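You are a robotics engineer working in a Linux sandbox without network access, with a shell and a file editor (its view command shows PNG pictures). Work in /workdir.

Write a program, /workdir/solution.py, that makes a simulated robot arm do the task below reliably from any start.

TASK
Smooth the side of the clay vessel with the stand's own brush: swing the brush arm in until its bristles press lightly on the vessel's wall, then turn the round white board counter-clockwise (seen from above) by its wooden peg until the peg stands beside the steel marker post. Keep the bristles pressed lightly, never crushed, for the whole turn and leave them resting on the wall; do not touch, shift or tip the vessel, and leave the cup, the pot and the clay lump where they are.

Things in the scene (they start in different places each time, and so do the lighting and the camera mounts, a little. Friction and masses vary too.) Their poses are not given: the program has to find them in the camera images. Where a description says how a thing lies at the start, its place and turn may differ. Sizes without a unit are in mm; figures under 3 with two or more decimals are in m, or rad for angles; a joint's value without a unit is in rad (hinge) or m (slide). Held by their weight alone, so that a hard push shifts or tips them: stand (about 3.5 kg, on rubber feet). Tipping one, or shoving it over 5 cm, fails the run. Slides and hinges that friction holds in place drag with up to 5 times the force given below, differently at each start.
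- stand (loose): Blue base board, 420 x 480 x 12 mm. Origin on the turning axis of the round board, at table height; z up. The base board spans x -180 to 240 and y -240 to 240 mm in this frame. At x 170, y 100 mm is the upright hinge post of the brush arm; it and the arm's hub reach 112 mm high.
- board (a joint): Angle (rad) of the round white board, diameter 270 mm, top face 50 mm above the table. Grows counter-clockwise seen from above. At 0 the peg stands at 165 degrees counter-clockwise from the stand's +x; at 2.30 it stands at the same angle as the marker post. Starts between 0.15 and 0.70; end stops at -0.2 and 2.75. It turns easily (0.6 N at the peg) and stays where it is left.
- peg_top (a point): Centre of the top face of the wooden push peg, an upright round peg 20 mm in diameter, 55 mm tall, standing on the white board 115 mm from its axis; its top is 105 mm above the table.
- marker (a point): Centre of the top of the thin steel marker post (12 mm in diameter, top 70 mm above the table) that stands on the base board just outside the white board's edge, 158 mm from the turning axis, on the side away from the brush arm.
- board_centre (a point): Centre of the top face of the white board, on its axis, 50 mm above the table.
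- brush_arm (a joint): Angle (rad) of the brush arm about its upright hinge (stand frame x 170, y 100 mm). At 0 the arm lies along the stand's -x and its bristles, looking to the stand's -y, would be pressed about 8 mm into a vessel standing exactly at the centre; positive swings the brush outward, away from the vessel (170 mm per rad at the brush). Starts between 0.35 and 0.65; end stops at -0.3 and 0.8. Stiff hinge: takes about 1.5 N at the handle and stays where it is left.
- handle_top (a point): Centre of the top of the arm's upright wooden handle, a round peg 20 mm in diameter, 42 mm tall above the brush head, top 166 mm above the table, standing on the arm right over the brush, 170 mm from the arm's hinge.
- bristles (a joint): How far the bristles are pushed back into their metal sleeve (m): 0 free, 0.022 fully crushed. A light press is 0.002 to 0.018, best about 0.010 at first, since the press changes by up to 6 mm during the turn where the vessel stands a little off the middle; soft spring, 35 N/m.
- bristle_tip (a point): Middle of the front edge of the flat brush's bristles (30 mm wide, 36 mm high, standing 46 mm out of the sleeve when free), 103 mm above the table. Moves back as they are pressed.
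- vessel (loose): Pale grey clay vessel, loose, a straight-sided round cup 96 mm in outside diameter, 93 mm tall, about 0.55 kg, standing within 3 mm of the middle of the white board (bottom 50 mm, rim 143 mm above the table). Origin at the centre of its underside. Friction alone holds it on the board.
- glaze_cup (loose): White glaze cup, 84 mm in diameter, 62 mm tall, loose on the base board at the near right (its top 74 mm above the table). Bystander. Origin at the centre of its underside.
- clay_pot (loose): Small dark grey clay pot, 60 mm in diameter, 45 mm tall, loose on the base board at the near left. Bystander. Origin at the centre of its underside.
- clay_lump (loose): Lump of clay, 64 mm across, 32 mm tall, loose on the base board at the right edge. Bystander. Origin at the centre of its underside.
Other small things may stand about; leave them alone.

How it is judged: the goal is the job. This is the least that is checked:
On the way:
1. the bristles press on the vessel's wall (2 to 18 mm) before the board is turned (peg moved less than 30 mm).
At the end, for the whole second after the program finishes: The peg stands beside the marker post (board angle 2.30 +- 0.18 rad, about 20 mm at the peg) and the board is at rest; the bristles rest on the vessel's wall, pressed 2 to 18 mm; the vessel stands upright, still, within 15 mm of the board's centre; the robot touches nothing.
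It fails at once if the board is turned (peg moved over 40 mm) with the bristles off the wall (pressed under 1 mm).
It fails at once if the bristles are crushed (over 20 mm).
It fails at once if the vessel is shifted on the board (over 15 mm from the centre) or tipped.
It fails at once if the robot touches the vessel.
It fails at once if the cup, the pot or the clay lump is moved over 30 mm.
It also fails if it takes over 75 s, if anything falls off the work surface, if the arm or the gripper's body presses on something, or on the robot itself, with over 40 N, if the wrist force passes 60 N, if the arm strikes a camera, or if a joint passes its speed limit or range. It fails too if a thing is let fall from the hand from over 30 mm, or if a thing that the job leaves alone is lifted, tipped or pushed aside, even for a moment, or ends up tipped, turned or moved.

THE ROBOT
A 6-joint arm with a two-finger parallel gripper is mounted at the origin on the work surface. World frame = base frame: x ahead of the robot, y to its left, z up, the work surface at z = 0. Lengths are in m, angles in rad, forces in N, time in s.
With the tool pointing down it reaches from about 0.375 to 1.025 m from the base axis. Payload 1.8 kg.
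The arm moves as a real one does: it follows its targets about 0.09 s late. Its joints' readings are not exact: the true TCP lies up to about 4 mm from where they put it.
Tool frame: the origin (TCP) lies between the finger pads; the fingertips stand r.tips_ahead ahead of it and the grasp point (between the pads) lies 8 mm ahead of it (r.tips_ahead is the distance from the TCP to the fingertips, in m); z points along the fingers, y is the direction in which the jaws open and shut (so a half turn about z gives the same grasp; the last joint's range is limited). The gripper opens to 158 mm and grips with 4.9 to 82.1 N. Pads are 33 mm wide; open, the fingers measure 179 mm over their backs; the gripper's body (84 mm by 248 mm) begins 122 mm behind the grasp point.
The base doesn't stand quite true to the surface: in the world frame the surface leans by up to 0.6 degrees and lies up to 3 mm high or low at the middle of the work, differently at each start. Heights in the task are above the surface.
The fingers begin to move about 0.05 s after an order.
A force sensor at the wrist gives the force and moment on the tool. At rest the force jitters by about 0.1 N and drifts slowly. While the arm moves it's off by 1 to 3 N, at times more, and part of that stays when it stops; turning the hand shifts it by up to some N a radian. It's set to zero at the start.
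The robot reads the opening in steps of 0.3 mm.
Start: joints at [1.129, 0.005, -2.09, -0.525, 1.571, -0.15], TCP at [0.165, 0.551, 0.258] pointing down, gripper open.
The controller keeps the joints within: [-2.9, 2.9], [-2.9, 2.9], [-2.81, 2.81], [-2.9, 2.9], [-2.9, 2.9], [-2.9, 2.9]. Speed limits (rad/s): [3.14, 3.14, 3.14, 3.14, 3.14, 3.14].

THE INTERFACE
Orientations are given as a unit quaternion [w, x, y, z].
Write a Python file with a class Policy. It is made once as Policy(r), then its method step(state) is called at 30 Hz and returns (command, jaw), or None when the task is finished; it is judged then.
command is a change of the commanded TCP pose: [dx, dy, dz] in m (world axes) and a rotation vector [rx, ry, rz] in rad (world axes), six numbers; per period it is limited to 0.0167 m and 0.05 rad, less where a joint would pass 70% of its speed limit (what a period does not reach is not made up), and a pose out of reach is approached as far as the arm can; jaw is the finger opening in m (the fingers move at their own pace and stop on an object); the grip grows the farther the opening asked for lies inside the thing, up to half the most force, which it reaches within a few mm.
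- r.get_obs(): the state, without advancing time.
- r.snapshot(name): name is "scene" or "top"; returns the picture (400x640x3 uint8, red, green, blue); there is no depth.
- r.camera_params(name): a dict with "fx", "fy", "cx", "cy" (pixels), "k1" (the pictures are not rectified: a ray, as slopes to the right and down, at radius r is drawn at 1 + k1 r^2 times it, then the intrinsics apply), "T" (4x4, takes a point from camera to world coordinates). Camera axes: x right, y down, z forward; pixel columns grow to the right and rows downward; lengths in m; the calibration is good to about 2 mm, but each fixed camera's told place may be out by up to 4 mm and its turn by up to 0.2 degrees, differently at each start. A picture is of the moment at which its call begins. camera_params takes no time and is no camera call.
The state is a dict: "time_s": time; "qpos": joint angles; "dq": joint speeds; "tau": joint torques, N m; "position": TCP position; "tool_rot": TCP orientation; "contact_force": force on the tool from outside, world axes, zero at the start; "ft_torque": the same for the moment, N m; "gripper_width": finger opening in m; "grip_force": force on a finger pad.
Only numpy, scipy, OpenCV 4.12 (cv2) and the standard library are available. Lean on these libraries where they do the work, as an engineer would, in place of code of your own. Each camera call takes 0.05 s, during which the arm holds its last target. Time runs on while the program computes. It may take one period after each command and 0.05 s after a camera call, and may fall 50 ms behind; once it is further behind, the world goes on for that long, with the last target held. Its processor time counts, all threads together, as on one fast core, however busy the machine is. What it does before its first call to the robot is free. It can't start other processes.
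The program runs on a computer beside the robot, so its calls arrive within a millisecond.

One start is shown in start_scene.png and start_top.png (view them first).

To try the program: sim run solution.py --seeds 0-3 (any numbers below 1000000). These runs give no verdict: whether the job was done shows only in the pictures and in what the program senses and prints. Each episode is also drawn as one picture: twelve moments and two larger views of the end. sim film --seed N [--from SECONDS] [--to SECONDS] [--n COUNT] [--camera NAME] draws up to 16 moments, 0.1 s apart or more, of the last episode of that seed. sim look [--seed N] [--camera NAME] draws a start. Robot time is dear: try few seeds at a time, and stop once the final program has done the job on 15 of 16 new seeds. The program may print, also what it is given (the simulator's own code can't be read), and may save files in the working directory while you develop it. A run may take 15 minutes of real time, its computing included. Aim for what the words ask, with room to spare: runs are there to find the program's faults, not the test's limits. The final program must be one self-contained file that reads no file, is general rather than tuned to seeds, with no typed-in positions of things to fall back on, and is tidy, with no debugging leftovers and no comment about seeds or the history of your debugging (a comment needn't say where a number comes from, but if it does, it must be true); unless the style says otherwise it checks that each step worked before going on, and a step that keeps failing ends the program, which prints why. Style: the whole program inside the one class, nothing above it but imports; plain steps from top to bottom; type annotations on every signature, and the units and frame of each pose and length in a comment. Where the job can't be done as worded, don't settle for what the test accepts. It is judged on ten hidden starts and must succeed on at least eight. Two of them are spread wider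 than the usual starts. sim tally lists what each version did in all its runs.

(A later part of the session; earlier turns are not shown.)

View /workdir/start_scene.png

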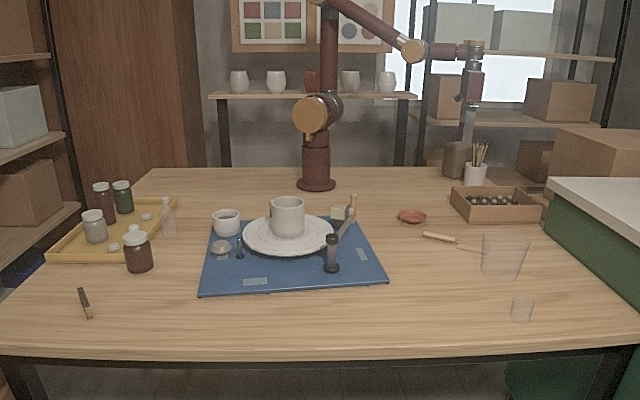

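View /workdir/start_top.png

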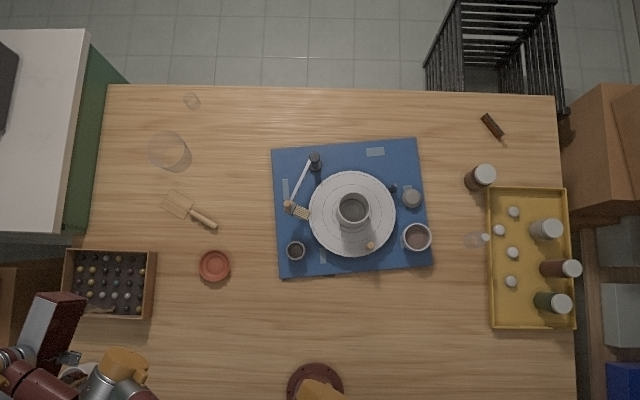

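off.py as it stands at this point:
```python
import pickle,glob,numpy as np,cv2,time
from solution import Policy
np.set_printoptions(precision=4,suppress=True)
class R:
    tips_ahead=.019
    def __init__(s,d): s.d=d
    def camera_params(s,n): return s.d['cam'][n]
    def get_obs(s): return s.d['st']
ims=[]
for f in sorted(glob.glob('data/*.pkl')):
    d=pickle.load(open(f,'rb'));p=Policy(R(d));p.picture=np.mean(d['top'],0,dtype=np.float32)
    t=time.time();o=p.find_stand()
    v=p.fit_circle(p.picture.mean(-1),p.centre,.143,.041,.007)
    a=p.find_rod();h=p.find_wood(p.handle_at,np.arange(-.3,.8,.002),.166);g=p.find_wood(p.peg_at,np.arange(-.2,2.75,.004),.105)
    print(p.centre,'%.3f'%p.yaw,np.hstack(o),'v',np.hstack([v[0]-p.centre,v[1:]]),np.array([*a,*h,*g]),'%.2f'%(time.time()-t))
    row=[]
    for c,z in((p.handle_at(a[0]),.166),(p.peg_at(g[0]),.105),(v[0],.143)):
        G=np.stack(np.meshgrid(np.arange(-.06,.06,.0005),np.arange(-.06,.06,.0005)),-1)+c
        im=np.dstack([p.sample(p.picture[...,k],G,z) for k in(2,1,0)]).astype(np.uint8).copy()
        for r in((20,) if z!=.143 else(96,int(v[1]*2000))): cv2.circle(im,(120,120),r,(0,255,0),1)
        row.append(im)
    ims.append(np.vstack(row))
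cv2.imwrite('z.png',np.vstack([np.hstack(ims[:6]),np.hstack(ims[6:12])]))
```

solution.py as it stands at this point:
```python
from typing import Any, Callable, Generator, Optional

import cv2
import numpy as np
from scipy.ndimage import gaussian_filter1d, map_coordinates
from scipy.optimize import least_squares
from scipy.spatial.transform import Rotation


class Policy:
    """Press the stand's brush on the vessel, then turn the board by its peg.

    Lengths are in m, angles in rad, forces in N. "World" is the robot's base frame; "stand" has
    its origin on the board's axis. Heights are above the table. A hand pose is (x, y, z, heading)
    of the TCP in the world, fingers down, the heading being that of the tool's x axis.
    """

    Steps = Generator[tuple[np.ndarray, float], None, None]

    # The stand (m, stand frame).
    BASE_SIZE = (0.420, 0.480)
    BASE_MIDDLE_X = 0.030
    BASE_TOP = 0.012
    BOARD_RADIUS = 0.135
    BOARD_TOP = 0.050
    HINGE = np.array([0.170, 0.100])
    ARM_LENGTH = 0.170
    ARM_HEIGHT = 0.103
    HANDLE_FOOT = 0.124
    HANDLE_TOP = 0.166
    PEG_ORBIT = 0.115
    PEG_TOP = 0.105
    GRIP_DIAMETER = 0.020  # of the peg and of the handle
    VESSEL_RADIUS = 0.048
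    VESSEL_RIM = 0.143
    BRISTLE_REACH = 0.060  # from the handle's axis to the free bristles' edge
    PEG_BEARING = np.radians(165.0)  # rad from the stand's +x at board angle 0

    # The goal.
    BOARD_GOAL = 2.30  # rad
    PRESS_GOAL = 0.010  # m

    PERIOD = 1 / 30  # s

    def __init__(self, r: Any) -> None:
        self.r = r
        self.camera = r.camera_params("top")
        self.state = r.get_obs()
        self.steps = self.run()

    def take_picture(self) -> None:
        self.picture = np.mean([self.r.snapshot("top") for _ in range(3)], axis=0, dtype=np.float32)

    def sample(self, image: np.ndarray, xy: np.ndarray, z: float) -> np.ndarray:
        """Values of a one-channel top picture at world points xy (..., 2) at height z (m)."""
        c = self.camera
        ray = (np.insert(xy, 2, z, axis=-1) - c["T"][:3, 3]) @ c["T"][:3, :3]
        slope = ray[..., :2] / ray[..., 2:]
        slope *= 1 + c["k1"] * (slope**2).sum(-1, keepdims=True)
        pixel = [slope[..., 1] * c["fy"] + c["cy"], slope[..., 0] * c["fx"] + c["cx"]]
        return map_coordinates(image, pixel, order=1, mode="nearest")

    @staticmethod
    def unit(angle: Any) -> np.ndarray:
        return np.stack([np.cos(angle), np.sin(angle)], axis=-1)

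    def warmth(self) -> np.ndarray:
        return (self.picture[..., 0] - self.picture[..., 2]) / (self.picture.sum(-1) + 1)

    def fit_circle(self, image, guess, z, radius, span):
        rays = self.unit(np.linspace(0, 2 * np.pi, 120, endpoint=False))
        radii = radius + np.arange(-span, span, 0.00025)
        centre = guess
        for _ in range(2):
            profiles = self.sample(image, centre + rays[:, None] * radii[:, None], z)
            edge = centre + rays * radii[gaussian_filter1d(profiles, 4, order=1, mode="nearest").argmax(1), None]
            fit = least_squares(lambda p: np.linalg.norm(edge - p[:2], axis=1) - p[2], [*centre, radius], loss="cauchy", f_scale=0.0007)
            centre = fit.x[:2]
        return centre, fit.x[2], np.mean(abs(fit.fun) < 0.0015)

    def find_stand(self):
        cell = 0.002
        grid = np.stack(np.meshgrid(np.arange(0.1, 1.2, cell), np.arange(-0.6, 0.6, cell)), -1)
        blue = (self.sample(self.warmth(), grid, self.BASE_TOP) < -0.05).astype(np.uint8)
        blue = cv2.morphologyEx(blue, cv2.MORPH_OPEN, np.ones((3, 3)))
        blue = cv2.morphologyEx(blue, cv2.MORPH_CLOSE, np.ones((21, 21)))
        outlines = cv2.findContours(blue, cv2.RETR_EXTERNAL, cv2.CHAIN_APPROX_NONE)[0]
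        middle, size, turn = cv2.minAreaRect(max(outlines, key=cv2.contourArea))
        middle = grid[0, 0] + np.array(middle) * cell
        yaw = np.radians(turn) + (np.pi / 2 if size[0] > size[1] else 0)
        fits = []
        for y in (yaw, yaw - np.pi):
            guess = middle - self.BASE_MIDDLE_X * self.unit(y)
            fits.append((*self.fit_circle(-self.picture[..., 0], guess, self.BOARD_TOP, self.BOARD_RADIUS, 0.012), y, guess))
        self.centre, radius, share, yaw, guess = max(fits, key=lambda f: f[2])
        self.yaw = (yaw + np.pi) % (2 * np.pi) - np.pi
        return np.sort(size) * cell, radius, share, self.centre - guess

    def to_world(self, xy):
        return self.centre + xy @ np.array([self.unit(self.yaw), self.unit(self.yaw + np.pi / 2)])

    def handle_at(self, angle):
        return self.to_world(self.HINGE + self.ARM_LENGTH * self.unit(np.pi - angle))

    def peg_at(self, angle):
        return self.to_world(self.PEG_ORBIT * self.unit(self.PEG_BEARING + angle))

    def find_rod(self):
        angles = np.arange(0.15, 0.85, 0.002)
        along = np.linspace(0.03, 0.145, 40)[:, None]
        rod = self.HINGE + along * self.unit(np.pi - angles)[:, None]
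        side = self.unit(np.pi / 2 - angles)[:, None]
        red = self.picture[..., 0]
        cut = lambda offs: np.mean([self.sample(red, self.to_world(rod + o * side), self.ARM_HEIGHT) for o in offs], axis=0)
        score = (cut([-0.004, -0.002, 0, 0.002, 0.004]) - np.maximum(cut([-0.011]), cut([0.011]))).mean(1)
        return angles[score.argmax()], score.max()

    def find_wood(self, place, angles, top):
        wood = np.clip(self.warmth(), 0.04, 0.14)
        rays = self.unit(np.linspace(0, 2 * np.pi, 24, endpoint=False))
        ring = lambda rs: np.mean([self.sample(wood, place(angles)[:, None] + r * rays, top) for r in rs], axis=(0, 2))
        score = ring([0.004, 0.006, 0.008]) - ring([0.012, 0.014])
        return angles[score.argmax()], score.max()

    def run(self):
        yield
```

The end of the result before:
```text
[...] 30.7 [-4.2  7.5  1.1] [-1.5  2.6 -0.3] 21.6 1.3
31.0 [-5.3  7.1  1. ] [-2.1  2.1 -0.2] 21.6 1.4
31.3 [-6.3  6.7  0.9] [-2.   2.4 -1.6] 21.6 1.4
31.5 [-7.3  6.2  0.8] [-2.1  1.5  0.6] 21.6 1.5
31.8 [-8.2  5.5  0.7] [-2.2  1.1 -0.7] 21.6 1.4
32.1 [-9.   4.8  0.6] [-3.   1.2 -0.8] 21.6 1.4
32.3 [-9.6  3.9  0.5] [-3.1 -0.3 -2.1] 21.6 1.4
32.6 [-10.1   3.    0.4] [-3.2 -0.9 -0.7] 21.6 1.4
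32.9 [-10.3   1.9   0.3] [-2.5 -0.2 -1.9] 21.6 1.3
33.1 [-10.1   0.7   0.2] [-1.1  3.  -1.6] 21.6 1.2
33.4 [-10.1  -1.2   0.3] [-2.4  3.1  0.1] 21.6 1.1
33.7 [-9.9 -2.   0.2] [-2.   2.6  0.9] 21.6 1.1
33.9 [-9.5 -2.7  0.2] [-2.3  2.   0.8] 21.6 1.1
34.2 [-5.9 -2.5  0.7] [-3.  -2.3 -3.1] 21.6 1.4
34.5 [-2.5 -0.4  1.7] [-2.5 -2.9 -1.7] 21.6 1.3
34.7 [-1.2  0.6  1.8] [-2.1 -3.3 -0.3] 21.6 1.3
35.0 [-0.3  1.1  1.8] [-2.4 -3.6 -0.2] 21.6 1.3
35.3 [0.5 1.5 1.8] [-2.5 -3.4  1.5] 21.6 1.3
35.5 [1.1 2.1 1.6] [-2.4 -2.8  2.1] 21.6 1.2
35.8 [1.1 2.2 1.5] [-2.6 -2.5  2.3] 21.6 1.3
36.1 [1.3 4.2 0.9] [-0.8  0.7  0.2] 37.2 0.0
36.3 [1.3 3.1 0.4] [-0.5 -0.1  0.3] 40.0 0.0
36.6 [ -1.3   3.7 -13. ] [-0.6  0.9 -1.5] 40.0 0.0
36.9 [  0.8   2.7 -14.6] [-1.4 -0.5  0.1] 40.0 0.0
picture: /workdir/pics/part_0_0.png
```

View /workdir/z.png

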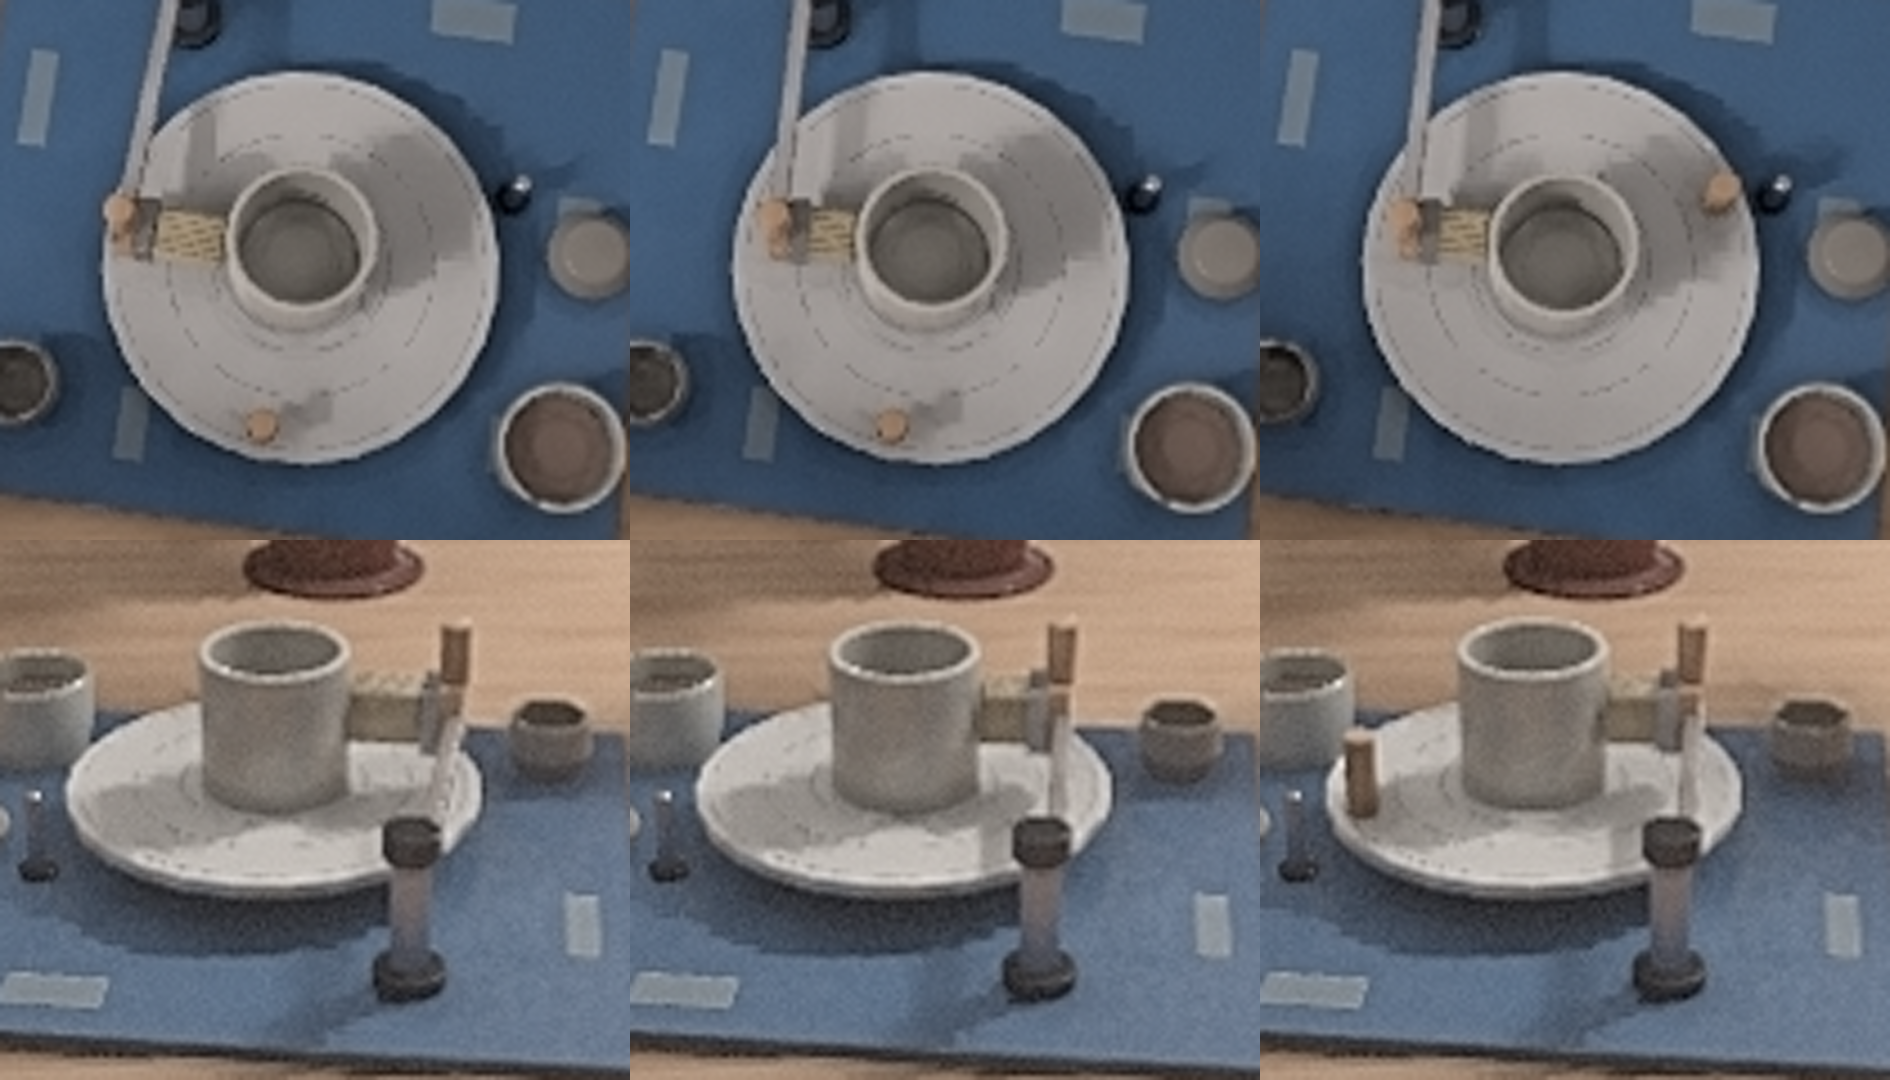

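```bash
cd /workdir; cat > off3.py <<'E'
exec(open('off.py').read().split('ims=[]')[0].replace('from solution','from proto'))
d=pickle.load(open('d2/00.pkl','rb'));p=Policy(R(d));p.picture=d['pics'][0];p.find_stand()
rows=[]
for pic in d['pics'][1:]:
    p.picture=pic;a=p.find_wood(p.handle_at,np.arange(-.1,.3,.002),.166)[0]
    v=p.fit_circle(pic.mean(-1),p.centre,.143,.041,.007);print(a,v[0]-p.centre)
    row=[]
    for z in(.166,.122,.103):
        u,w=np.meshgrid(np.arange(.08,.21,.00025),np.arange(-.07,.03,.00025))
        G=p.to_world(p.HINGE+u[...,None]*p.unit(np.pi-a)+w[...,None]*p.unit(np.pi/2-a))
        im=np.dstack([p.sample(p.picture[...,k],G,z) for k in(2,1,0)]).astype(np.uint8).copy()
        if z>.15: cv2.circle(im,(360,280),40,(0,255,0),1)
        elif z>.11:
            for y in(280-56,40): cv2.line(im,(250,y),(320,y),(0,255,0),1)
        else: cv2.line(im,(0,280+32),(320,280+32),(0,255,0),1)
        row.append(im)
    rows.append(np.hstack(row))
cv2.imwrite('z.png',np.vstack(rows))
E
python3 off3.py
```

View /workdir/z.png

View /workdir/pics/part_0_0.png

```text
0.06000000000000014 [0.0019 0.0013]
-0.019999999999999934 [0.0019 0.0013]
-0.019999999999999934 [-0.0022  0.0001]
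```

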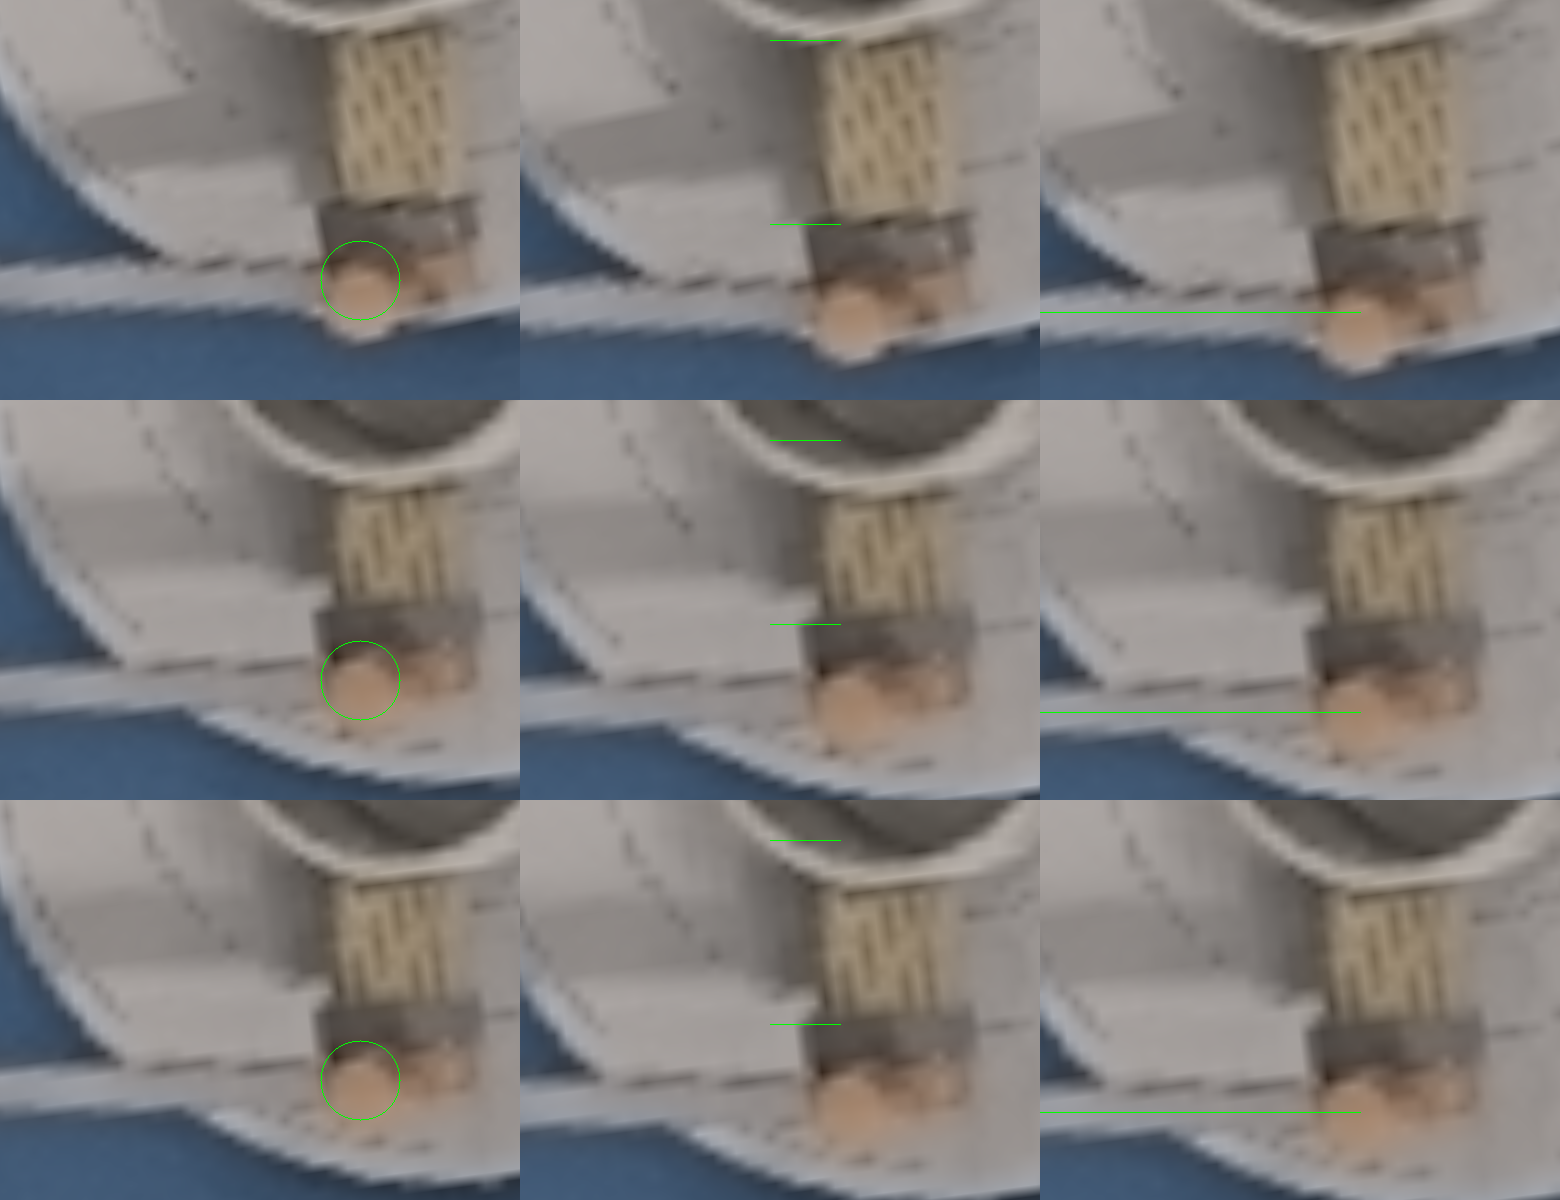

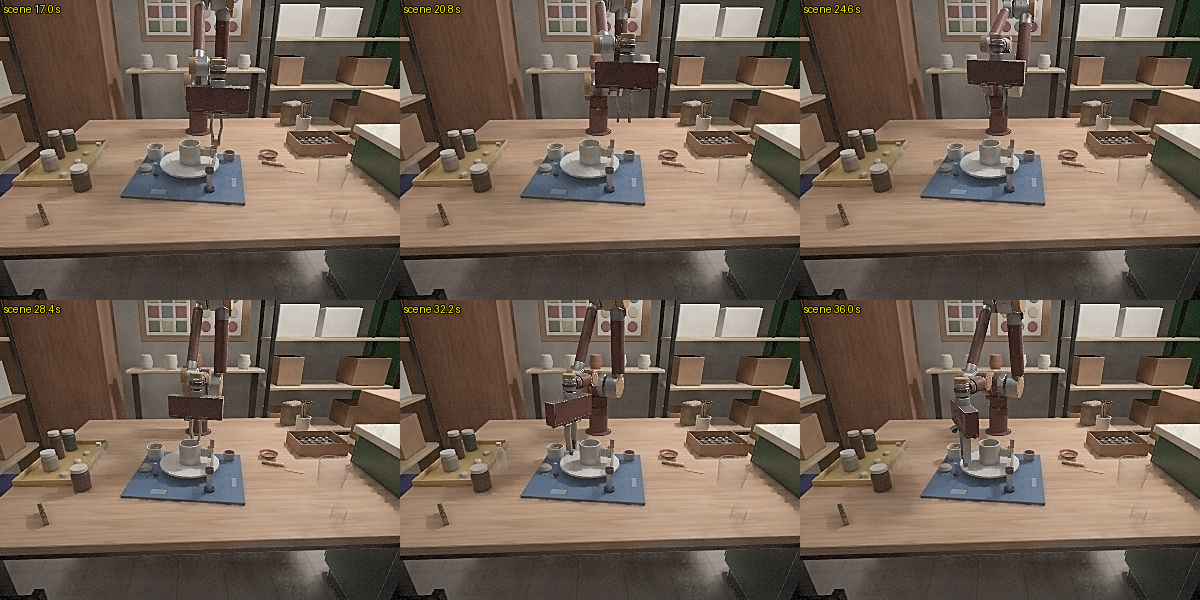

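```bash
cd /workdir; cat > off4.py <<'E'
exec(open('off.py').read().split('ims=[]')[0].replace('from solution','from proto'))
from scipy.ndimage import gaussian_filter1d as gf
import matplotlib; matplotlib.use('Agg'); import matplotlib.pyplot as plt
E
python3 -c "import matplotlib" ; cat > off4.py <<'E'
exec(open('off.py').read().split('ims=[]')[0].replace('from solution','from proto'))
from scipy.ndimage import gaussian_filter1d as gf
np.set_printoptions(precision=1,linewidth=200)
def edge(p,a,al,lo,hi,z,sign):
    of=np.arange(lo-.004,hi+.004,.0001)
    G=p.to_world(p.HINGE+al[:,None,None]*p.unit(np.pi-a)+of[None,:,None]*p.unit(np.pi/2-a))
    pr=p.sample(p.picture@np.float32([.3,.59,.11]),G,z).mean(0)
    g=sign*gf(pr,10,order=1)[40:-40];return of[40:-40][g.argmax()]*1e3
items=[]
for f in sorted(glob.glob('data/*.pkl'))[:12]:
    d=pickle.load(open(f,'rb'));items.append((d,np.mean(d['top'],0,dtype=np.float32)))
d=pickle.load(open('d2/00.pkl','rb'));items+=[(d,x) for x in d['pics'][1:3]]
T=[];acc=[]
for d,pic in items:
    p=Policy(R(d));p.picture=pic;p.find_stand();a=p.find_rod()[0]-.012
    C=p.camera['T'][:3,3];h=p.handle_at(a);sl=(h-C[:2])@p.unit(p.yaw+np.pi/2-a)/(C[2]-.11)
    n=np.linspace(.03,.07,20);m=np.linspace(.10,.14,20);b=np.linspace(.16,.18,20)
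    r=[edge(p,a,n,-.002,.008,.103,1),edge(p,a,n,.01,.02,.103,-1),edge(p,a,m,-.002,.008,.103,1),edge(p,a,m,.01,.02,.103,-1),edge(p,a,b,-.02,-.008,.122,-1),edge(p,a,b,-.068,-.054,.121,1),edge(p,a,np.linspace(.167,.173,5),.007,.02,.166,-1)]
    print('%.3f %.2f'%(a,sl),np.array(r));T.append([sl]+r)
    row=[]
    for z in(.166,.122):
        u,w=np.meshgrid(np.arange(-.03,.21,.00025),np.arange(-.07,.03,.00025))
        G=p.to_world(p.HINGE+u[...,None]*p.unit(np.pi-a)+w[...,None]*p.unit(np.pi/2-a))
        row.append(np.dstack([p.sample(p.picture[...,k],G,z) for k in(2,1,0)]))
    acc.append(np.vstack(row))
T=np.array(T)[:12];print(np.median(T,0),T.std(0));print(np.polyfit(T[:,0],T[:,1:],1))
im=np.mean(acc[:12],0).astype(np.uint8).copy();cv2.circle(im,(800,280),40,(0,255,0),1)
for y in(680-56,440,680):cv2.line(im,(700,y),(760,y),(0,255,0),1)
cv2.circle(im,(120,680),4,(0,255,0),1)
cv2.imwrite('z.png',im)
E
python3 off4.py
```

View /workdir/z.png

```text
0.398 0.21 [  3.3  14.3   3.2  13.6 -17.6 -59.2  13.1]
0.662 0.25 [  3.9  14.    2.1  12.3 -20.  -62.2  10.3]
0.434 0.15 [  3.   13.1   3.4  13.2 -16.2 -57.7  14.7]
0.524 0.28 [  3.7  14.2   2.7  12.8 -19.9 -61.1  11.2]
0.648 0.29 [  3.8  14.3   2.8  13.2 -18.4 -68.   12.1]
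0.436 0.24 [  3.5  13.4   3.4  13.2 -17.6 -58.3  13.3]
0.402 0.21 [  3.3  14.4   2.6  14.5 -17.4 -54.4  14.2]
0.418 0.33 [  4.4  14.7   2.8  13.1 -19.5 -62.3  11.1]
0.400 0.21 [  3.6  14.8   2.8  13.9 -18.4 -57.   13.2]
0.592 0.15 [  2.6  13.6   3.1  13.  -16.8 -64.4  15. ]
0.636 0.26 [  2.7  13.4   1.   10.8 -20.  -64.7   9.5]
0.416 0.27 [  4.1  14.    2.9  13.9 -17.5 -61.8  13.8]
0.086 0.12 [  1.7  12.8   1.3  11.1 -20.  -61.6  10.4]
0.012 0.09 [  0.8  12.    0.   16.6 -15.9 -58.9  17.7]
[  0.2   3.6  14.1   2.8  13.2 -18.  -61.4  13.1] [0.1 0.5 0.5 0.6 0.9 1.3 3.6 1.7]
[[  7.6   4.6  -4.1  -3.4 -17.7 -28.5 -23. ]
 [  1.7  12.9   3.7  13.9 -14.1 -54.2  18.1]]
Traceback (most recent call last):
  File "<string>", line 1, in <module>
    import matplotlib
ModuleNotFoundError: No module named 'matplotlib'
```

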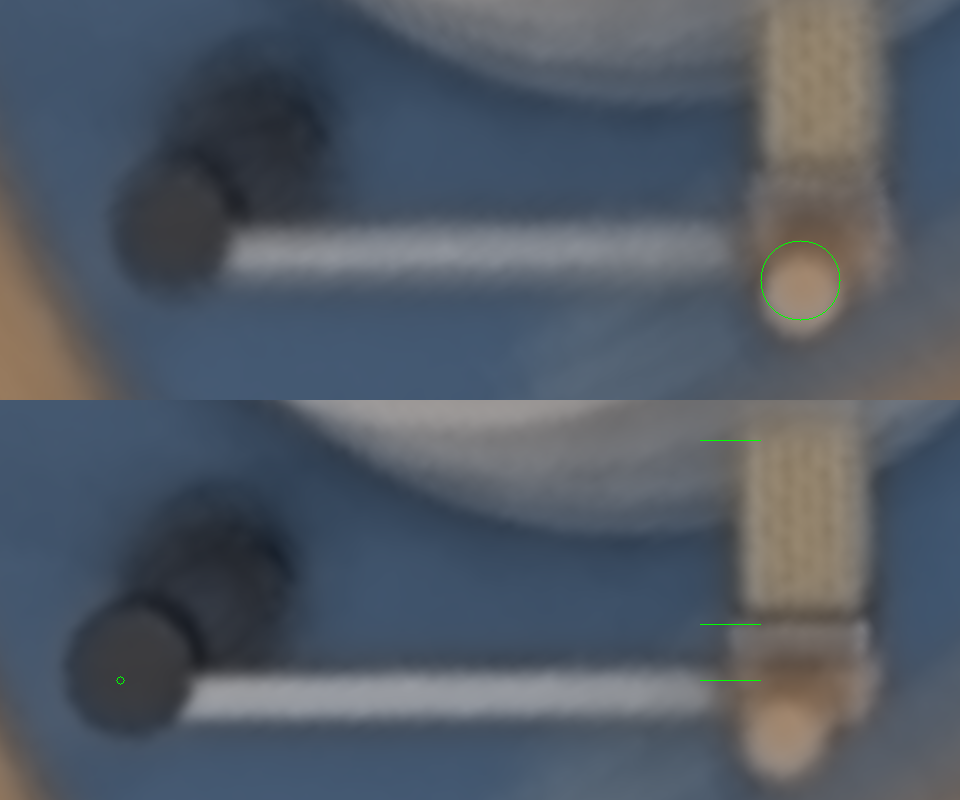

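```bash
cd /workdir; cat > solution.py <<'E'
from typing import Any, Callable, Generator, Optional

import cv2
import numpy as np
from scipy.ndimage import gaussian_filter1d, map_coordinates
from scipy.optimize import least_squares
from scipy.spatial.transform import Rotation


class Policy:
    """Press the stand's brush on the vessel, then turn the board by its peg.

    Handle and peg are pushed between nearly shut jaws, so that they can slide along the pads and
    the stand takes no side load. After every push the arm draws back and the top camera measures
    the result; a push that missed is repeated with the miss taken off.

    Lengths are in m, angles in rad, forces in N, times in s. "World" is the robot's base frame,
    "stand" the stand's frame, with its origin on the board's axis. Heights are above the table.
    A hand pose is (x, y, z, heading) of the TCP in the world with the fingers pointing down; the
    heading is that of the tool's x axis, so the jaws shut across it.
    """

    Steps = Generator[tuple[np.ndarray, float], None, None]

    # The stand: m, stand frame.
    BASE_SIZE = (0.420, 0.480)
    BASE_MIDDLE_X = 0.030
    BASE_TOP = 0.012
    BOARD_RADIUS = 0.135
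    BOARD_TOP = 0.050
    PEG_ORBIT = 0.115
    PEG_TOP = 0.105
    PEG_BEARING = np.radians(165.0)  # rad from the stand's +x, at board angle 0
    HINGE = np.array([0.170, 0.100])
    GRIP_DIAMETER = 0.020  # of both peg and handle
    VESSEL_RADIUS = 0.048
    VESSEL_INNER_RADIUS = 0.042
    VESSEL_RIM = 0.143

    # The brush arm: m; offsets are sideways from the arm's axis, positive away from the vessel.
    ARM_LENGTH = 0.170
    ROD_OFFSET = 0.008
    ROD_TOP = 0.108
    HANDLE_OFFSET = 0.004
    BRISTLE_OFFSET = -0.060  # front edge of the free bristles

    # The job.
    ARM_NEAR = 0.11  # rad, arm angle that leaves the bristles about 10 mm short of the wall
    PRESS_GOAL = 0.010  # m
    PRESS_TOLERANCE = 0.003  # m
    PRESS_LIMITS = (0.002, 0.018)  # m
    BOARD_GOAL = 2.30  # rad
    BOARD_TOLERANCE = 0.08  # rad

    # The hand: fingertip heights (m, world), openings (m), mean speeds (m/s).
    TRAVEL_HEIGHT = 0.230
    HANDLE_HEIGHT = 0.145
    PEG_HEIGHT = 0.082
    WIDE_OPENING = 0.056
    NARROW_OPENING = 0.040
    CAGE_OPENING = 0.0215
    PINCH_OPENING = 0.0195
    TRAVEL_SPEED = 0.33
    VERTICAL_SPEED = 0.12
    PUSH_SPEED = 0.04
    TURN_RATE = 0.95  # rad/s
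    FORCE_LIMIT = 20.0  # N
    PERIOD = 1 / 30  # s

    def __init__(self, r: Any) -> None:
        self.r = r
        self.camera = r.camera_params("top")
        self.state = r.get_obs()
        self.rotation = Rotation.from_quat(self.state["tool_rot"], scalar_first=True)  # commanded
        tool_x = self.rotation.apply([1.0, 0.0, 0.0])
        self.pose = np.r_[self.state["position"], self.bearing(tool_x)]  # commanded hand pose
        self.home = self.pose.copy()  # hand pose that is out of the camera's way
        self.jaw = self.WIDE_OPENING
        self.picture = np.zeros((0, 0, 3), np.float32)  # latest top picture
        self.centre = np.zeros(2)  # m, world: the board's axis
        self.yaw = 0.0  # rad, world: the stand's +x
        self.vessel = np.zeros(2)  # m, stand: the vessel's axis
        self.arm_angle = 0.0  # rad
        self.board_angle = 0.0  # rad
        self.steps = self.run()

    def step(self, state: dict[str, Any]) -> Optional[tuple[np.ndarray, float]]:
        self.state = state
        return next(self.steps, None)

    # ---------------------------------------------------------------- the job

    def run(self) -> Steps:
        try:
            self.take_picture()
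            self.find_stand()
            self.measure()
            yield from self.press_brush()
            yield from self.turn_board()
            self.check_result()
        except RuntimeError as reason:
            print(f"Stopped: {reason}")

    def press_brush(self) -> Steps:
        """Swing the brush in, first short of the wall to learn the hand's error, then onto it."""
        error = 0.0  # rad: arm angle seen, less the angle the hand was sent to
        goal, opening = self.ARM_NEAR, self.WIDE_OPENING
        for _ in range(4):
            end = goal - error
            pushed = yield from self.push(self.handle_pose, self.arm_angle - error, end, opening)
            self.take_picture()
            self.measure()
            if not pushed:
                continue
            error = self.arm_angle - end
            if abs(error) > 0.12:
                raise RuntimeError("the brush arm did not follow the hand")
            presses = self.press(np.linspace(0.0, self.BOARD_GOAL - self.board_angle, 20))
            excess = (presses.min() + presses.max()) / 2 - self.PRESS_GOAL  # m, over the turn
            if abs(excess) < self.PRESS_TOLERANCE:
                return
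            goal, opening = self.arm_angle + excess / self.ARM_LENGTH, self.NARROW_OPENING
        raise RuntimeError("the bristles could not be set to a light press")

    def turn_board(self) -> Steps:
        """Take the peg round to the marker."""
        error = 0.0  # rad: board angle seen, less the angle the hand was sent to
        for _ in range(2):
            end = self.BOARD_GOAL - error
            pushed = yield from self.push(self.peg_pose, self.board_angle - error, end, self.WIDE_OPENING)
            self.take_picture()
            self.measure()
            if abs(self.board_angle - self.BOARD_GOAL) < self.BOARD_TOLERANCE:
                return
            self.check_press()
            if pushed:
                error = np.clip(self.board_angle - end, -0.15, 0.15)
        raise RuntimeError("the peg could not be brought to the marker")

    def check_press(self) -> None:
        if not self.PRESS_LIMITS[0] < self.press() < self.PRESS_LIMITS[1]:
            raise RuntimeError(f"the bristles are pressed {self.press() * 1e3:.1f} mm")

    def check_result(self) -> None:
        self.check_press()
        print(f"Done: board at {self.board_angle:.2f} rad, bristles pressed {self.press() * 1e3:.1f} mm")

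    def push(
        self, pose_at: Callable[[float], np.ndarray], start: float, end: float, opening: float
    ) -> Generator[tuple[np.ndarray, float], None, bool]:
        """Take a peg or handle from one joint angle to another (rad), let go and draw back.

        pose_at gives the hand pose for a joint angle. Returns whether the push was carried out.
        """
        # Of the two equal grasps take the one that keeps the last joint nearer its middle.
        middle = pose_at((start + end) / 2)
        wrist = self.state["qpos"][5] + self.twist(self.pose) - self.twist(middle)
        flip = np.array([0.0, 0.0, 0.0, np.pi * round(wrist / np.pi)])
        grasp = pose_at(start) + flip

        self.jaw = opening
        yield from self.travel(self.above(grasp))
        yield from self.settle()
        pushed = yield from self.move(grasp, self.FORCE_LIMIT / 2)
        if pushed:
            yield from self.set_jaw(self.PINCH_OPENING, 0.6)
            width = self.state["gripper_width"]
            pushed = abs(width - self.GRIP_DIAMETER) < 0.002 and self.state["grip_force"] > 2.0
        if pushed:
            yield from self.set_jaw(self.CAGE_OPENING, 0.1)
            pushed = yield from self.follow(
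                lambda s: pose_at(start + s * (end - start)) + flip, self.PUSH_SPEED, self.FORCE_LIMIT
            )
        if pushed:
            yield from self.settle()
        else:
            print("The hand was blocked or found nothing between its fingers; looking again")
        yield from self.set_jaw(self.NARROW_OPENING, 0.3)
        yield from self.move(self.above(self.pose))
        yield from self.travel(np.r_[self.home[:3], self.bearing(self.home) + self.twist(self.pose)])
        return pushed

    # ---------------------------------------------------------------- geometry

    @staticmethod
    def unit(angle: Any) -> np.ndarray:
        """Unit vectors (..., 2) at the given angles (rad)."""
        return np.stack([np.cos(angle), np.sin(angle)], axis=-1)

    @staticmethod
    def bearing(vector: np.ndarray) -> float:
        """Angle (rad) of a vector's x, y part."""
        return float(np.arctan2(vector[1], vector[0]))

    def twist(self, pose: np.ndarray) -> float:
        """A hand pose's heading (rad) from the line through the base; the last joint turns it."""
        return pose[3] - self.bearing(pose)

    def stand_axes(self) -> np.ndarray:
        """The stand's x and y axes in the world, as rows."""
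        return self.unit(self.yaw + np.array([0.0, np.pi / 2]))

    def to_world(self, xy: np.ndarray) -> np.ndarray:
        """Points (..., 2), m, from the stand frame to the world."""
        return self.centre + xy @ self.stand_axes()

    def on_arm(self, angle: Any, along: Any, offset: float) -> np.ndarray:
        """Point (m, stand) that lies along and beside the brush arm's axis (m) at an arm angle."""
        return self.HINGE + along * self.unit(np.pi - angle) + offset * self.unit(np.pi / 2 - angle)

    def peg_at(self, angle: Any) -> np.ndarray:
        """The peg's axis (m, stand) at a board angle."""
        return self.PEG_ORBIT * self.unit(self.PEG_BEARING + angle)

    def handle_pose(self, angle: float) -> np.ndarray:
        """Hand pose on the handle at an arm angle, the jaws shutting along the handle's path."""
        xy = self.to_world(self.on_arm(angle, self.ARM_LENGTH, self.HANDLE_OFFSET))
        return np.r_[xy, self.HANDLE_HEIGHT + self.r.tips_ahead, self.yaw - angle]

    def peg_pose(self, angle: float) -> np.ndarray:
        """Hand pose on the peg at a board angle, the jaws shutting along the peg's path."""
        xy = self.to_world(self.peg_at(angle))
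        return np.r_[xy, self.PEG_HEIGHT + self.r.tips_ahead, self.yaw + self.PEG_BEARING + angle]

    def above(self, pose: np.ndarray) -> np.ndarray:
        """The hand pose at travel height over the given one."""
        return np.r_[pose[:2], self.TRAVEL_HEIGHT + self.r.tips_ahead, pose[3]]

    def press(self, turn: Any = 0.0) -> Any:
        """How far (m) the bristles are pressed once the board has turned on by turn (rad)."""
        vessel = np.linalg.norm(self.vessel) * self.unit(self.bearing(self.vessel) + turn)
        edge = self.on_arm(self.arm_angle, self.ARM_LENGTH, self.BRISTLE_OFFSET)
        return self.VESSEL_RADIUS - (edge - vessel) @ self.unit(np.pi / 2 - self.arm_angle)

    # ---------------------------------------------------------------- seeing

    def take_picture(self) -> None:
        self.picture = np.mean([self.r.snapshot("top") for _ in range(3)], axis=0, dtype=np.float32)

    def warmth(self) -> np.ndarray:
        """Red less blue, as a share of brightness: wood is above 0, white near 0, the base below."""
        return (self.picture[..., 0] - self.picture[..., 2]) / (self.picture.sum(-1) + 1)

    def sample(self, image: np.ndarray, xy: np.ndarray, z: float) -> np.ndarray:
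        """Values of a one-channel top picture at points xy (..., 2) and height z (m, world)."""
        c = self.camera
        ray = (np.insert(xy, 2, z, axis=-1) - c["T"][:3, 3]) @ c["T"][:3, :3]
        slope = ray[..., :2] / ray[..., 2:]
        slope *= 1 + c["k1"] * (slope**2).sum(-1, keepdims=True)
        pixel = [slope[..., 1] * c["fy"] + c["cy"], slope[..., 0] * c["fx"] + c["cx"]]
        return map_coordinates(image, pixel, order=1, mode="nearest")

    def fit_circle(
        self, image: np.ndarray, centre: np.ndarray, z: float, radius: float, reach: float
    ) -> tuple[np.ndarray, float]:
        """Fit a level circle at height z across which the image grows brighter outward.

        The edge is sought within reach of the guessed centre and radius (all m, world). Returns
        the centre and the share of the rim that lies on the circle.
        """
        rays = self.unit(np.linspace(0, 2 * np.pi, 120, endpoint=False))
        radii = radius + np.arange(-reach, reach, 0.00025)
        for _ in range(2):
            profiles = self.sample(image, centre + rays[:, None] * radii[:, None], z)
            rise = gaussian_filter1d(profiles, 4, order=1, mode="nearest")
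            edge = centre + rays * radii[rise.argmax(1), None]
            fit = least_squares(
                lambda p: np.linalg.norm(edge - p[:2], axis=1) - p[2],
                [*centre, radius], loss="cauchy", f_scale=0.0007,
            )
            centre = fit.x[:2]
        return centre, float(np.mean(abs(fit.fun) < 0.0015))

    def find_stand(self) -> None:
        """Take the stand's yaw from the blue base's outline, its origin from the board's rim."""
        cell = 0.002  # m, of a grid over the table within the arm's reach (world)
        grid = np.stack(np.meshgrid(np.arange(0.1, 1.2, cell), np.arange(-0.6, 0.6, cell)), -1)
        blue = (self.sample(self.warmth(), grid, self.BASE_TOP) < -0.03).astype(np.uint8)
        blue = cv2.morphologyEx(blue, cv2.MORPH_OPEN, np.ones((3, 3)))
        blue = cv2.morphologyEx(blue, cv2.MORPH_CLOSE, np.ones((21, 21)))
        outlines = cv2.findContours(blue, cv2.RETR_EXTERNAL, cv2.CHAIN_APPROX_NONE)[0]
        if not outlines:
            raise RuntimeError("the blue base is not in view")
        middle, size, degrees = cv2.minAreaRect(max(outlines, key=cv2.contourArea))
        if not np.allclose(np.sort(size) * cell, self.BASE_SIZE, atol=0.03):
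            raise RuntimeError("the blue patch in view is not the size of the base")
        middle = grid[0, 0] + np.array(middle) * cell
        short_side = np.radians(degrees) + (np.pi / 2 if size[0] > size[1] else 0.0)

        # The board sits off the base's middle, which tells the stand's +x from its -x.
        fits = []
        for yaw in (short_side, short_side - np.pi):
            guess = middle - self.BASE_MIDDLE_X * self.unit(yaw)
            fit = self.fit_circle(-self.picture[..., 0], guess, self.BOARD_TOP, self.BOARD_RADIUS, 0.012)
            fits.append((*fit, yaw))
        self.centre, share, self.yaw = max(fits, key=lambda fit: fit[1])
        if share < 0.6:
            raise RuntimeError("the white board was not found on the base")

    def measure(self) -> None:
        self.vessel = self.find_vessel()
        self.arm_angle = self.find_arm()
        self.board_angle = self.find_peg()

    def find_vessel(self) -> np.ndarray:
        """The vessel's axis (m, stand), from the inner edge of its rim."""
        centre, share = self.fit_circle(
            self.picture.mean(-1), self.centre, self.VESSEL_RIM, self.VESSEL_INNER_RADIUS, 0.007
        )
        offset = self.stand_axes() @ (centre - self.centre)
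        if share < 0.5 or np.linalg.norm(offset) > 0.010:
            raise RuntimeError("the vessel was not found at the middle of the board")
        return offset

    def find_arm(self) -> float:
        """The arm angle (rad) at which the steel rod stands out most from what lies beside it."""
        angles = np.arange(-0.15, 0.85, 0.001)
        along = np.linspace(0.030, 0.145, 40)[:, None]

        def strip(*offsets: float) -> np.ndarray:
            points = [self.on_arm(angles[:, None], along, self.ROD_OFFSET + o) for o in offsets]
            return self.sample(self.picture[..., 0], self.to_world(np.array(points)), self.ROD_TOP).mean(0)

        contrast = strip(-0.004, -0.002, 0.0, 0.002, 0.004) - np.maximum(strip(-0.008), strip(0.008))
        score = np.maximum(contrast, 0).mean(1)
        return float(angles[score.argmax()])

    def find_peg(self) -> float:
        """The board angle (rad) at which a wood-coloured disc lies on the peg's path."""
        angles = np.arange(-0.2, 2.75, 0.004)
        wood = np.clip(self.warmth(), 0.0, 0.2)
        rays = self.unit(np.linspace(0, 2 * np.pi, 24, endpoint=False))

        def rings(*radii: float) -> np.ndarray:
            points = [self.peg_at(angles)[:, None] + radius * rays for radius in radii]
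            return self.sample(wood, self.to_world(np.array(points)), self.PEG_TOP).mean((0, 2))

        score = rings(0.004, 0.006, 0.008) - rings(0.013, 0.016)
        if score.max() < 0.015:
            raise RuntimeError("the peg was not found on the board")
        return float(angles[score.argmax()])

    # ---------------------------------------------------------------- moving

    def follow(
        self, path: Callable[[float], np.ndarray], speed: float, force_limit: float = np.inf
    ) -> Generator[tuple[np.ndarray, float], None, bool]:
        """Ease along the hand poses path(0) to path(1) at a mean speed (m/s).

        Stops and returns False if the wrist force changes by more than force_limit (N).
        """
        poses = np.array([path(s) for s in np.linspace(0, 1, 11)])
        length = np.linalg.norm(np.diff(poses[:, :3], axis=0), axis=1).sum()
        seconds = 0.3 + max(length / speed, abs(poses[-1, 3] - poses[0, 3]) / self.TURN_RATE)
        rest_force = np.array(self.state["contact_force"])
        for t in np.linspace(0, 1, round(seconds / self.PERIOD) + 1)[1:]:
            if np.linalg.norm(self.state["contact_force"] - rest_force) > force_limit:
                return False
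            pose = path(t * t * (3 - 2 * t))
            rotation = Rotation.from_euler("xz", [np.pi, pose[3]])
            command = np.r_[pose[:3] - self.pose[:3], (rotation * self.rotation.inv()).as_rotvec()]
            self.pose, self.rotation = pose, rotation
            yield command, self.jaw
        return True

    def move(
        self, goal: np.ndarray, force_limit: float = np.inf
    ) -> Generator[tuple[np.ndarray, float], None, bool]:
        """Go straight down or up to a hand pose; False if something is in the way."""
        start = self.pose
        return (yield from self.follow(lambda s: start + s * (goal - start), self.VERTICAL_SPEED, force_limit))

    def travel(self, goal: np.ndarray) -> Steps:
        """Swing round the base to a hand pose, which keeps the hand out of the inner dead zone."""
        ends = np.array([[np.hypot(*p[:2]), self.bearing(p), p[2], p[3]] for p in (self.pose, goal)])

        def path(s: float) -> np.ndarray:
            radius, bearing, z, heading = ends[0] + s * (ends[1] - ends[0])
            return np.r_[radius * self.unit(bearing), z, heading]

        if not (yield from self.follow(path, self.TRAVEL_SPEED, 1.5 * self.FORCE_LIMIT)):
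            raise RuntimeError("the hand ran into something on its way")

    def wait(self, seconds: float) -> Steps:
        for _ in range(round(seconds / self.PERIOD)):
            yield np.zeros(6), self.jaw

    def settle(self) -> Steps:
        """Creep until the measured TCP is at the commanded pose, as the arm gives under load."""
        yield from self.wait(0.2)
        for _ in range(24):
            miss = self.pose[:3] - self.state["position"]
            if np.linalg.norm(miss) < 0.0004:
                return
            yield np.r_[0.1 * np.clip(miss, -0.005, 0.005), np.zeros(3)], self.jaw

    def set_jaw(self, opening: float, seconds: float) -> Steps:
        """Bring the fingers to an opening (m) at an even pace and let them come to rest."""
        for self.jaw in np.linspace(self.jaw, opening, round(seconds / self.PERIOD) + 1)[1:]:
            yield np.zeros(6), self.jaw
        yield from self.wait(0.2)
E
cat > mkdev.sh <<'E'
(sed 's/^class Policy:/class Base:/' solution.py; cat <<'P'

import pickle, os
class Policy(Base):
    def __init__(s, r):
        s.rec=[]; s.log=[]; s.sent=[]
        super().__init__(r)
    def measure(s):
        s.rec.append(dict(pic=s.picture, scene=np.mean([s.r.snapshot("scene") for _ in range(2)],0).astype(np.uint8)))
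        super().measure()
        print("t %.1f arm %.3f board %.3f press %.1f vessel"%(s.state["time_s"],s.arm_angle,s.board_angle,s.press()*1e3),(s.vessel*1e3).round(1), *(("centre",s.centre.round(3),"yaw %.2f"%s.yaw) if len(s.rec)==1 else ()))
    def set_jaw(s,o,t):
        if o==s.NARROW_OPENING:
            st=s.state; s.sent.append(st["position"].copy())
            print("   end miss",((st["position"]-s.pose[:3])*1e3).round(1),"F",st["contact_force"].round(1),"q6 %.2f"%st["qpos"][5])
        yield from super().set_jaw(o,t)
        if o==s.PINCH_OPENING:
            st=s.state; print("   pinch miss",((st["position"]-s.pose[:3])*1e3).round(1),"w %.1f g %.1f"%(st["gripper_width"]*1e3,st["grip_force"]),"q6 %.2f"%st["qpos"][5])
    def step(s, st):
        o=super().step(st)
        s.log.append(np.r_[st["time_s"],s.pose,st["position"],st["contact_force"],st["gripper_width"],st["grip_force"],st["qpos"]])
        if o is None:
            pickle.dump(dict(rec=s.rec,sent=s.sent,log=np.array(s.log),st=st,cam={n:s.r.camera_params(n) for n in("top","scene")}),open("d3/%.4f_%.4f.pkl"%tuple(s.camera["T"][:2,3]),"wb"))
        return o
P
) > dev.py
E
mkdir -p d3; sh mkdev.sh; sim run dev.py --seeds 1,4,7,9 || sim run dev.py --seeds 1-4
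```

```text
seed 1: ran (44.47 s)
  peaks (forces smoothed over 0.04 s; joint_speed as a share of its limit): {'wrist_N': 5.6, 'joint_speed': 0.26}
  printed:
    t 0.0 arm 0.427 board 0.556 press -54.0 vessel [ 0.1 -0.7] centre [ 0.557 -0.079] yaw 0.09
       pinch miss [ 0.2 -1.6 -0.2] w 19.6 g 8.1 q6 0.36
       end miss [ 2.4 -0.7  2.3] F [-2.1  3.4 -3.3] q6 -0.06
    t 12.0 arm 0.149 board 0.556 press -16.8 vessel [ 0.1 -0.7]
       pinch miss [0.4 0.  0.4] w 19.6 g 8.4 q6 -0.06
       end miss [-0.1 -0.  -0.1] F [-2.5  2.7 -3.9] q6 -0.26
    t 23.3 arm -0.005 board 0.556 press 8.1 vessel [ 0.1 -0.7]
       pinch miss [ 0.7 -0.7  0.9] w 19.6 g 8.6 q6 2.31
       end miss [-0.6  1.  -0.9] F [-1.   0.6 -0.5] q6 0.61
    t 42.9 arm -0.007 board 2.276 press 8.0 vessel [ 1.6 -1.2]
    Done: board at 2.28 rad, bristles pressed 8.0 mm
seed 4: ran (45.18 s, 0.05 s of it while the program computed)
  peaks (forces smoothed over 0.04 s; joint_speed as a share of its limit): {'wrist_N': 9.5, 'joint_speed': 0.27}
  printed:
    t 0.0 arm 0.636 board 0.520 press -72.8 vessel [ 1.1 -0. ] centre [ 0.588 -0.097] yaw -0.26
       pinch miss [0.7 1.2 0.2] w 19.6 g 8.4 q6 0.91
       end miss [0.1 0.1 0.2] F [4.8 4.  3.1] q6 0.27
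    t 13.6 arm 0.099 board 0.520 press -8.2 vessel [ 1.1 -0. ]
       pinch miss [-0.2  1.3 -0.3] w 19.6 g 9.0 q6 0.28
       end miss [-1.7  0.9 -1.6] F [-3.5  8.1 -4.9] q6 0.13
    t 25.4 arm 0.001 board 0.516 press 7.8 vessel [ 1.1 -0. ]
       pinch miss [ 0.5 -0.3  0.5] w 19.9 g 8.8 q6 -0.37
       end miss [ 0.4  2.1 -0.2] F [-1.  -1.8 -0.5] q6 -2.25
    t 43.6 arm 0.001 board 2.268 press 9.0 vessel [1.  1.1]
    Done: board at 2.27 rad, bristles pressed 9.0 mm
seed 7: ran (40.97 s)
  peaks (forces smoothed over 0.04 s; joint_speed as a share of its limit): {'wrist_N': 9.26, 'joint_speed': 0.26}
  printed:
    t 0.0 arm 0.405 board 0.320 press -50.3 vessel [-0.9  1. ] centre [0.568 0.102] yaw 0.07
       pinch miss [-0.3 -0.1  0. ] w 19.9 g 8.8 q6 0.65
       end miss [-0.9  0.3 -0.9] F [-0.3  5.3 -2.3] q6 0.28
    t 11.3 arm 0.113 board 0.320 press -9.6 vessel [-0.9  1.1]
       pinch miss [-1.4  1.3 -1.1] w 19.6 g 9.3 q6 0.28
       end miss [-0.5 -0.2 -0.8] F [-3.3  5.6 -4.5] q6 0.11
    t 21.9 arm -0.010 board 0.320 press 10.8 vessel [-0.8  1. ]
       pinch miss [0.5 0.9 0.5] w 19.9 g 9.0 q6 -0.12
       end miss [0.3 1.2 0.1] F [-0.2  0.2  0.2] q6 -2.24
    t 39.4 arm -0.011 board 2.228 press 7.8 vessel [-1.2 -2.1]
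    Done: board at 2.23 rad, bristles pressed 7.8 mm
seed 9: ran (46.97 s)
  peaks (forces smoothed over 0.04 s; joint_speed as a share of its limit): {'wrist_N': 7.43, 'joint_speed': 0.27}
  printed:
    t 0.0 arm 0.586 board 0.300 press -66.2 vessel [1.8 2.6] centre [ 0.541 -0.127] yaw 0.07
       pinch miss [-0.4 -2.  -1.7] w 19.6 g 8.3 q6 0.49
       end miss [-0.1 -0.  -0.4] F [-2.9  4.3 -4.7] q6 -0.14
    t 12.9 arm 0.115 board 0.300 press -8.0 vessel [1.7 2.7]
       pinch miss [0.4 0.7 0.4] w 19.6 g 8.3 q6 -0.13
       end miss [0.1 0.3 0.1] F [-2.1  4.1  4.7] q6 -0.29
    t 24.2 arm 0.008 board 0.304 press 9.3 vessel [1.7 2.7]
       pinch miss [ 0.   0.6 -0.1] w 19.6 g 8.5 q6 2.52
       end miss [ 0.4  1.  -0.2] F [-0.5  0.1 -0.5] q6 0.54
    t 45.4 arm 0.009 board 2.312 press 7.2 vessel [-1.2  0.7]
    Done: board at 2.31 rad, bristles pressed 7.2 mm
seed 1 drawn, picture: /workdir/pics/film_17_1.png
seed 4 drawn, picture: /workdir/pics/film_17_4.png
seed 7 drawn, picture: /workdir/pics/film_17_7.png
seed 9 drawn, picture: /workdir/pics/film_17_9.png
4 run
```

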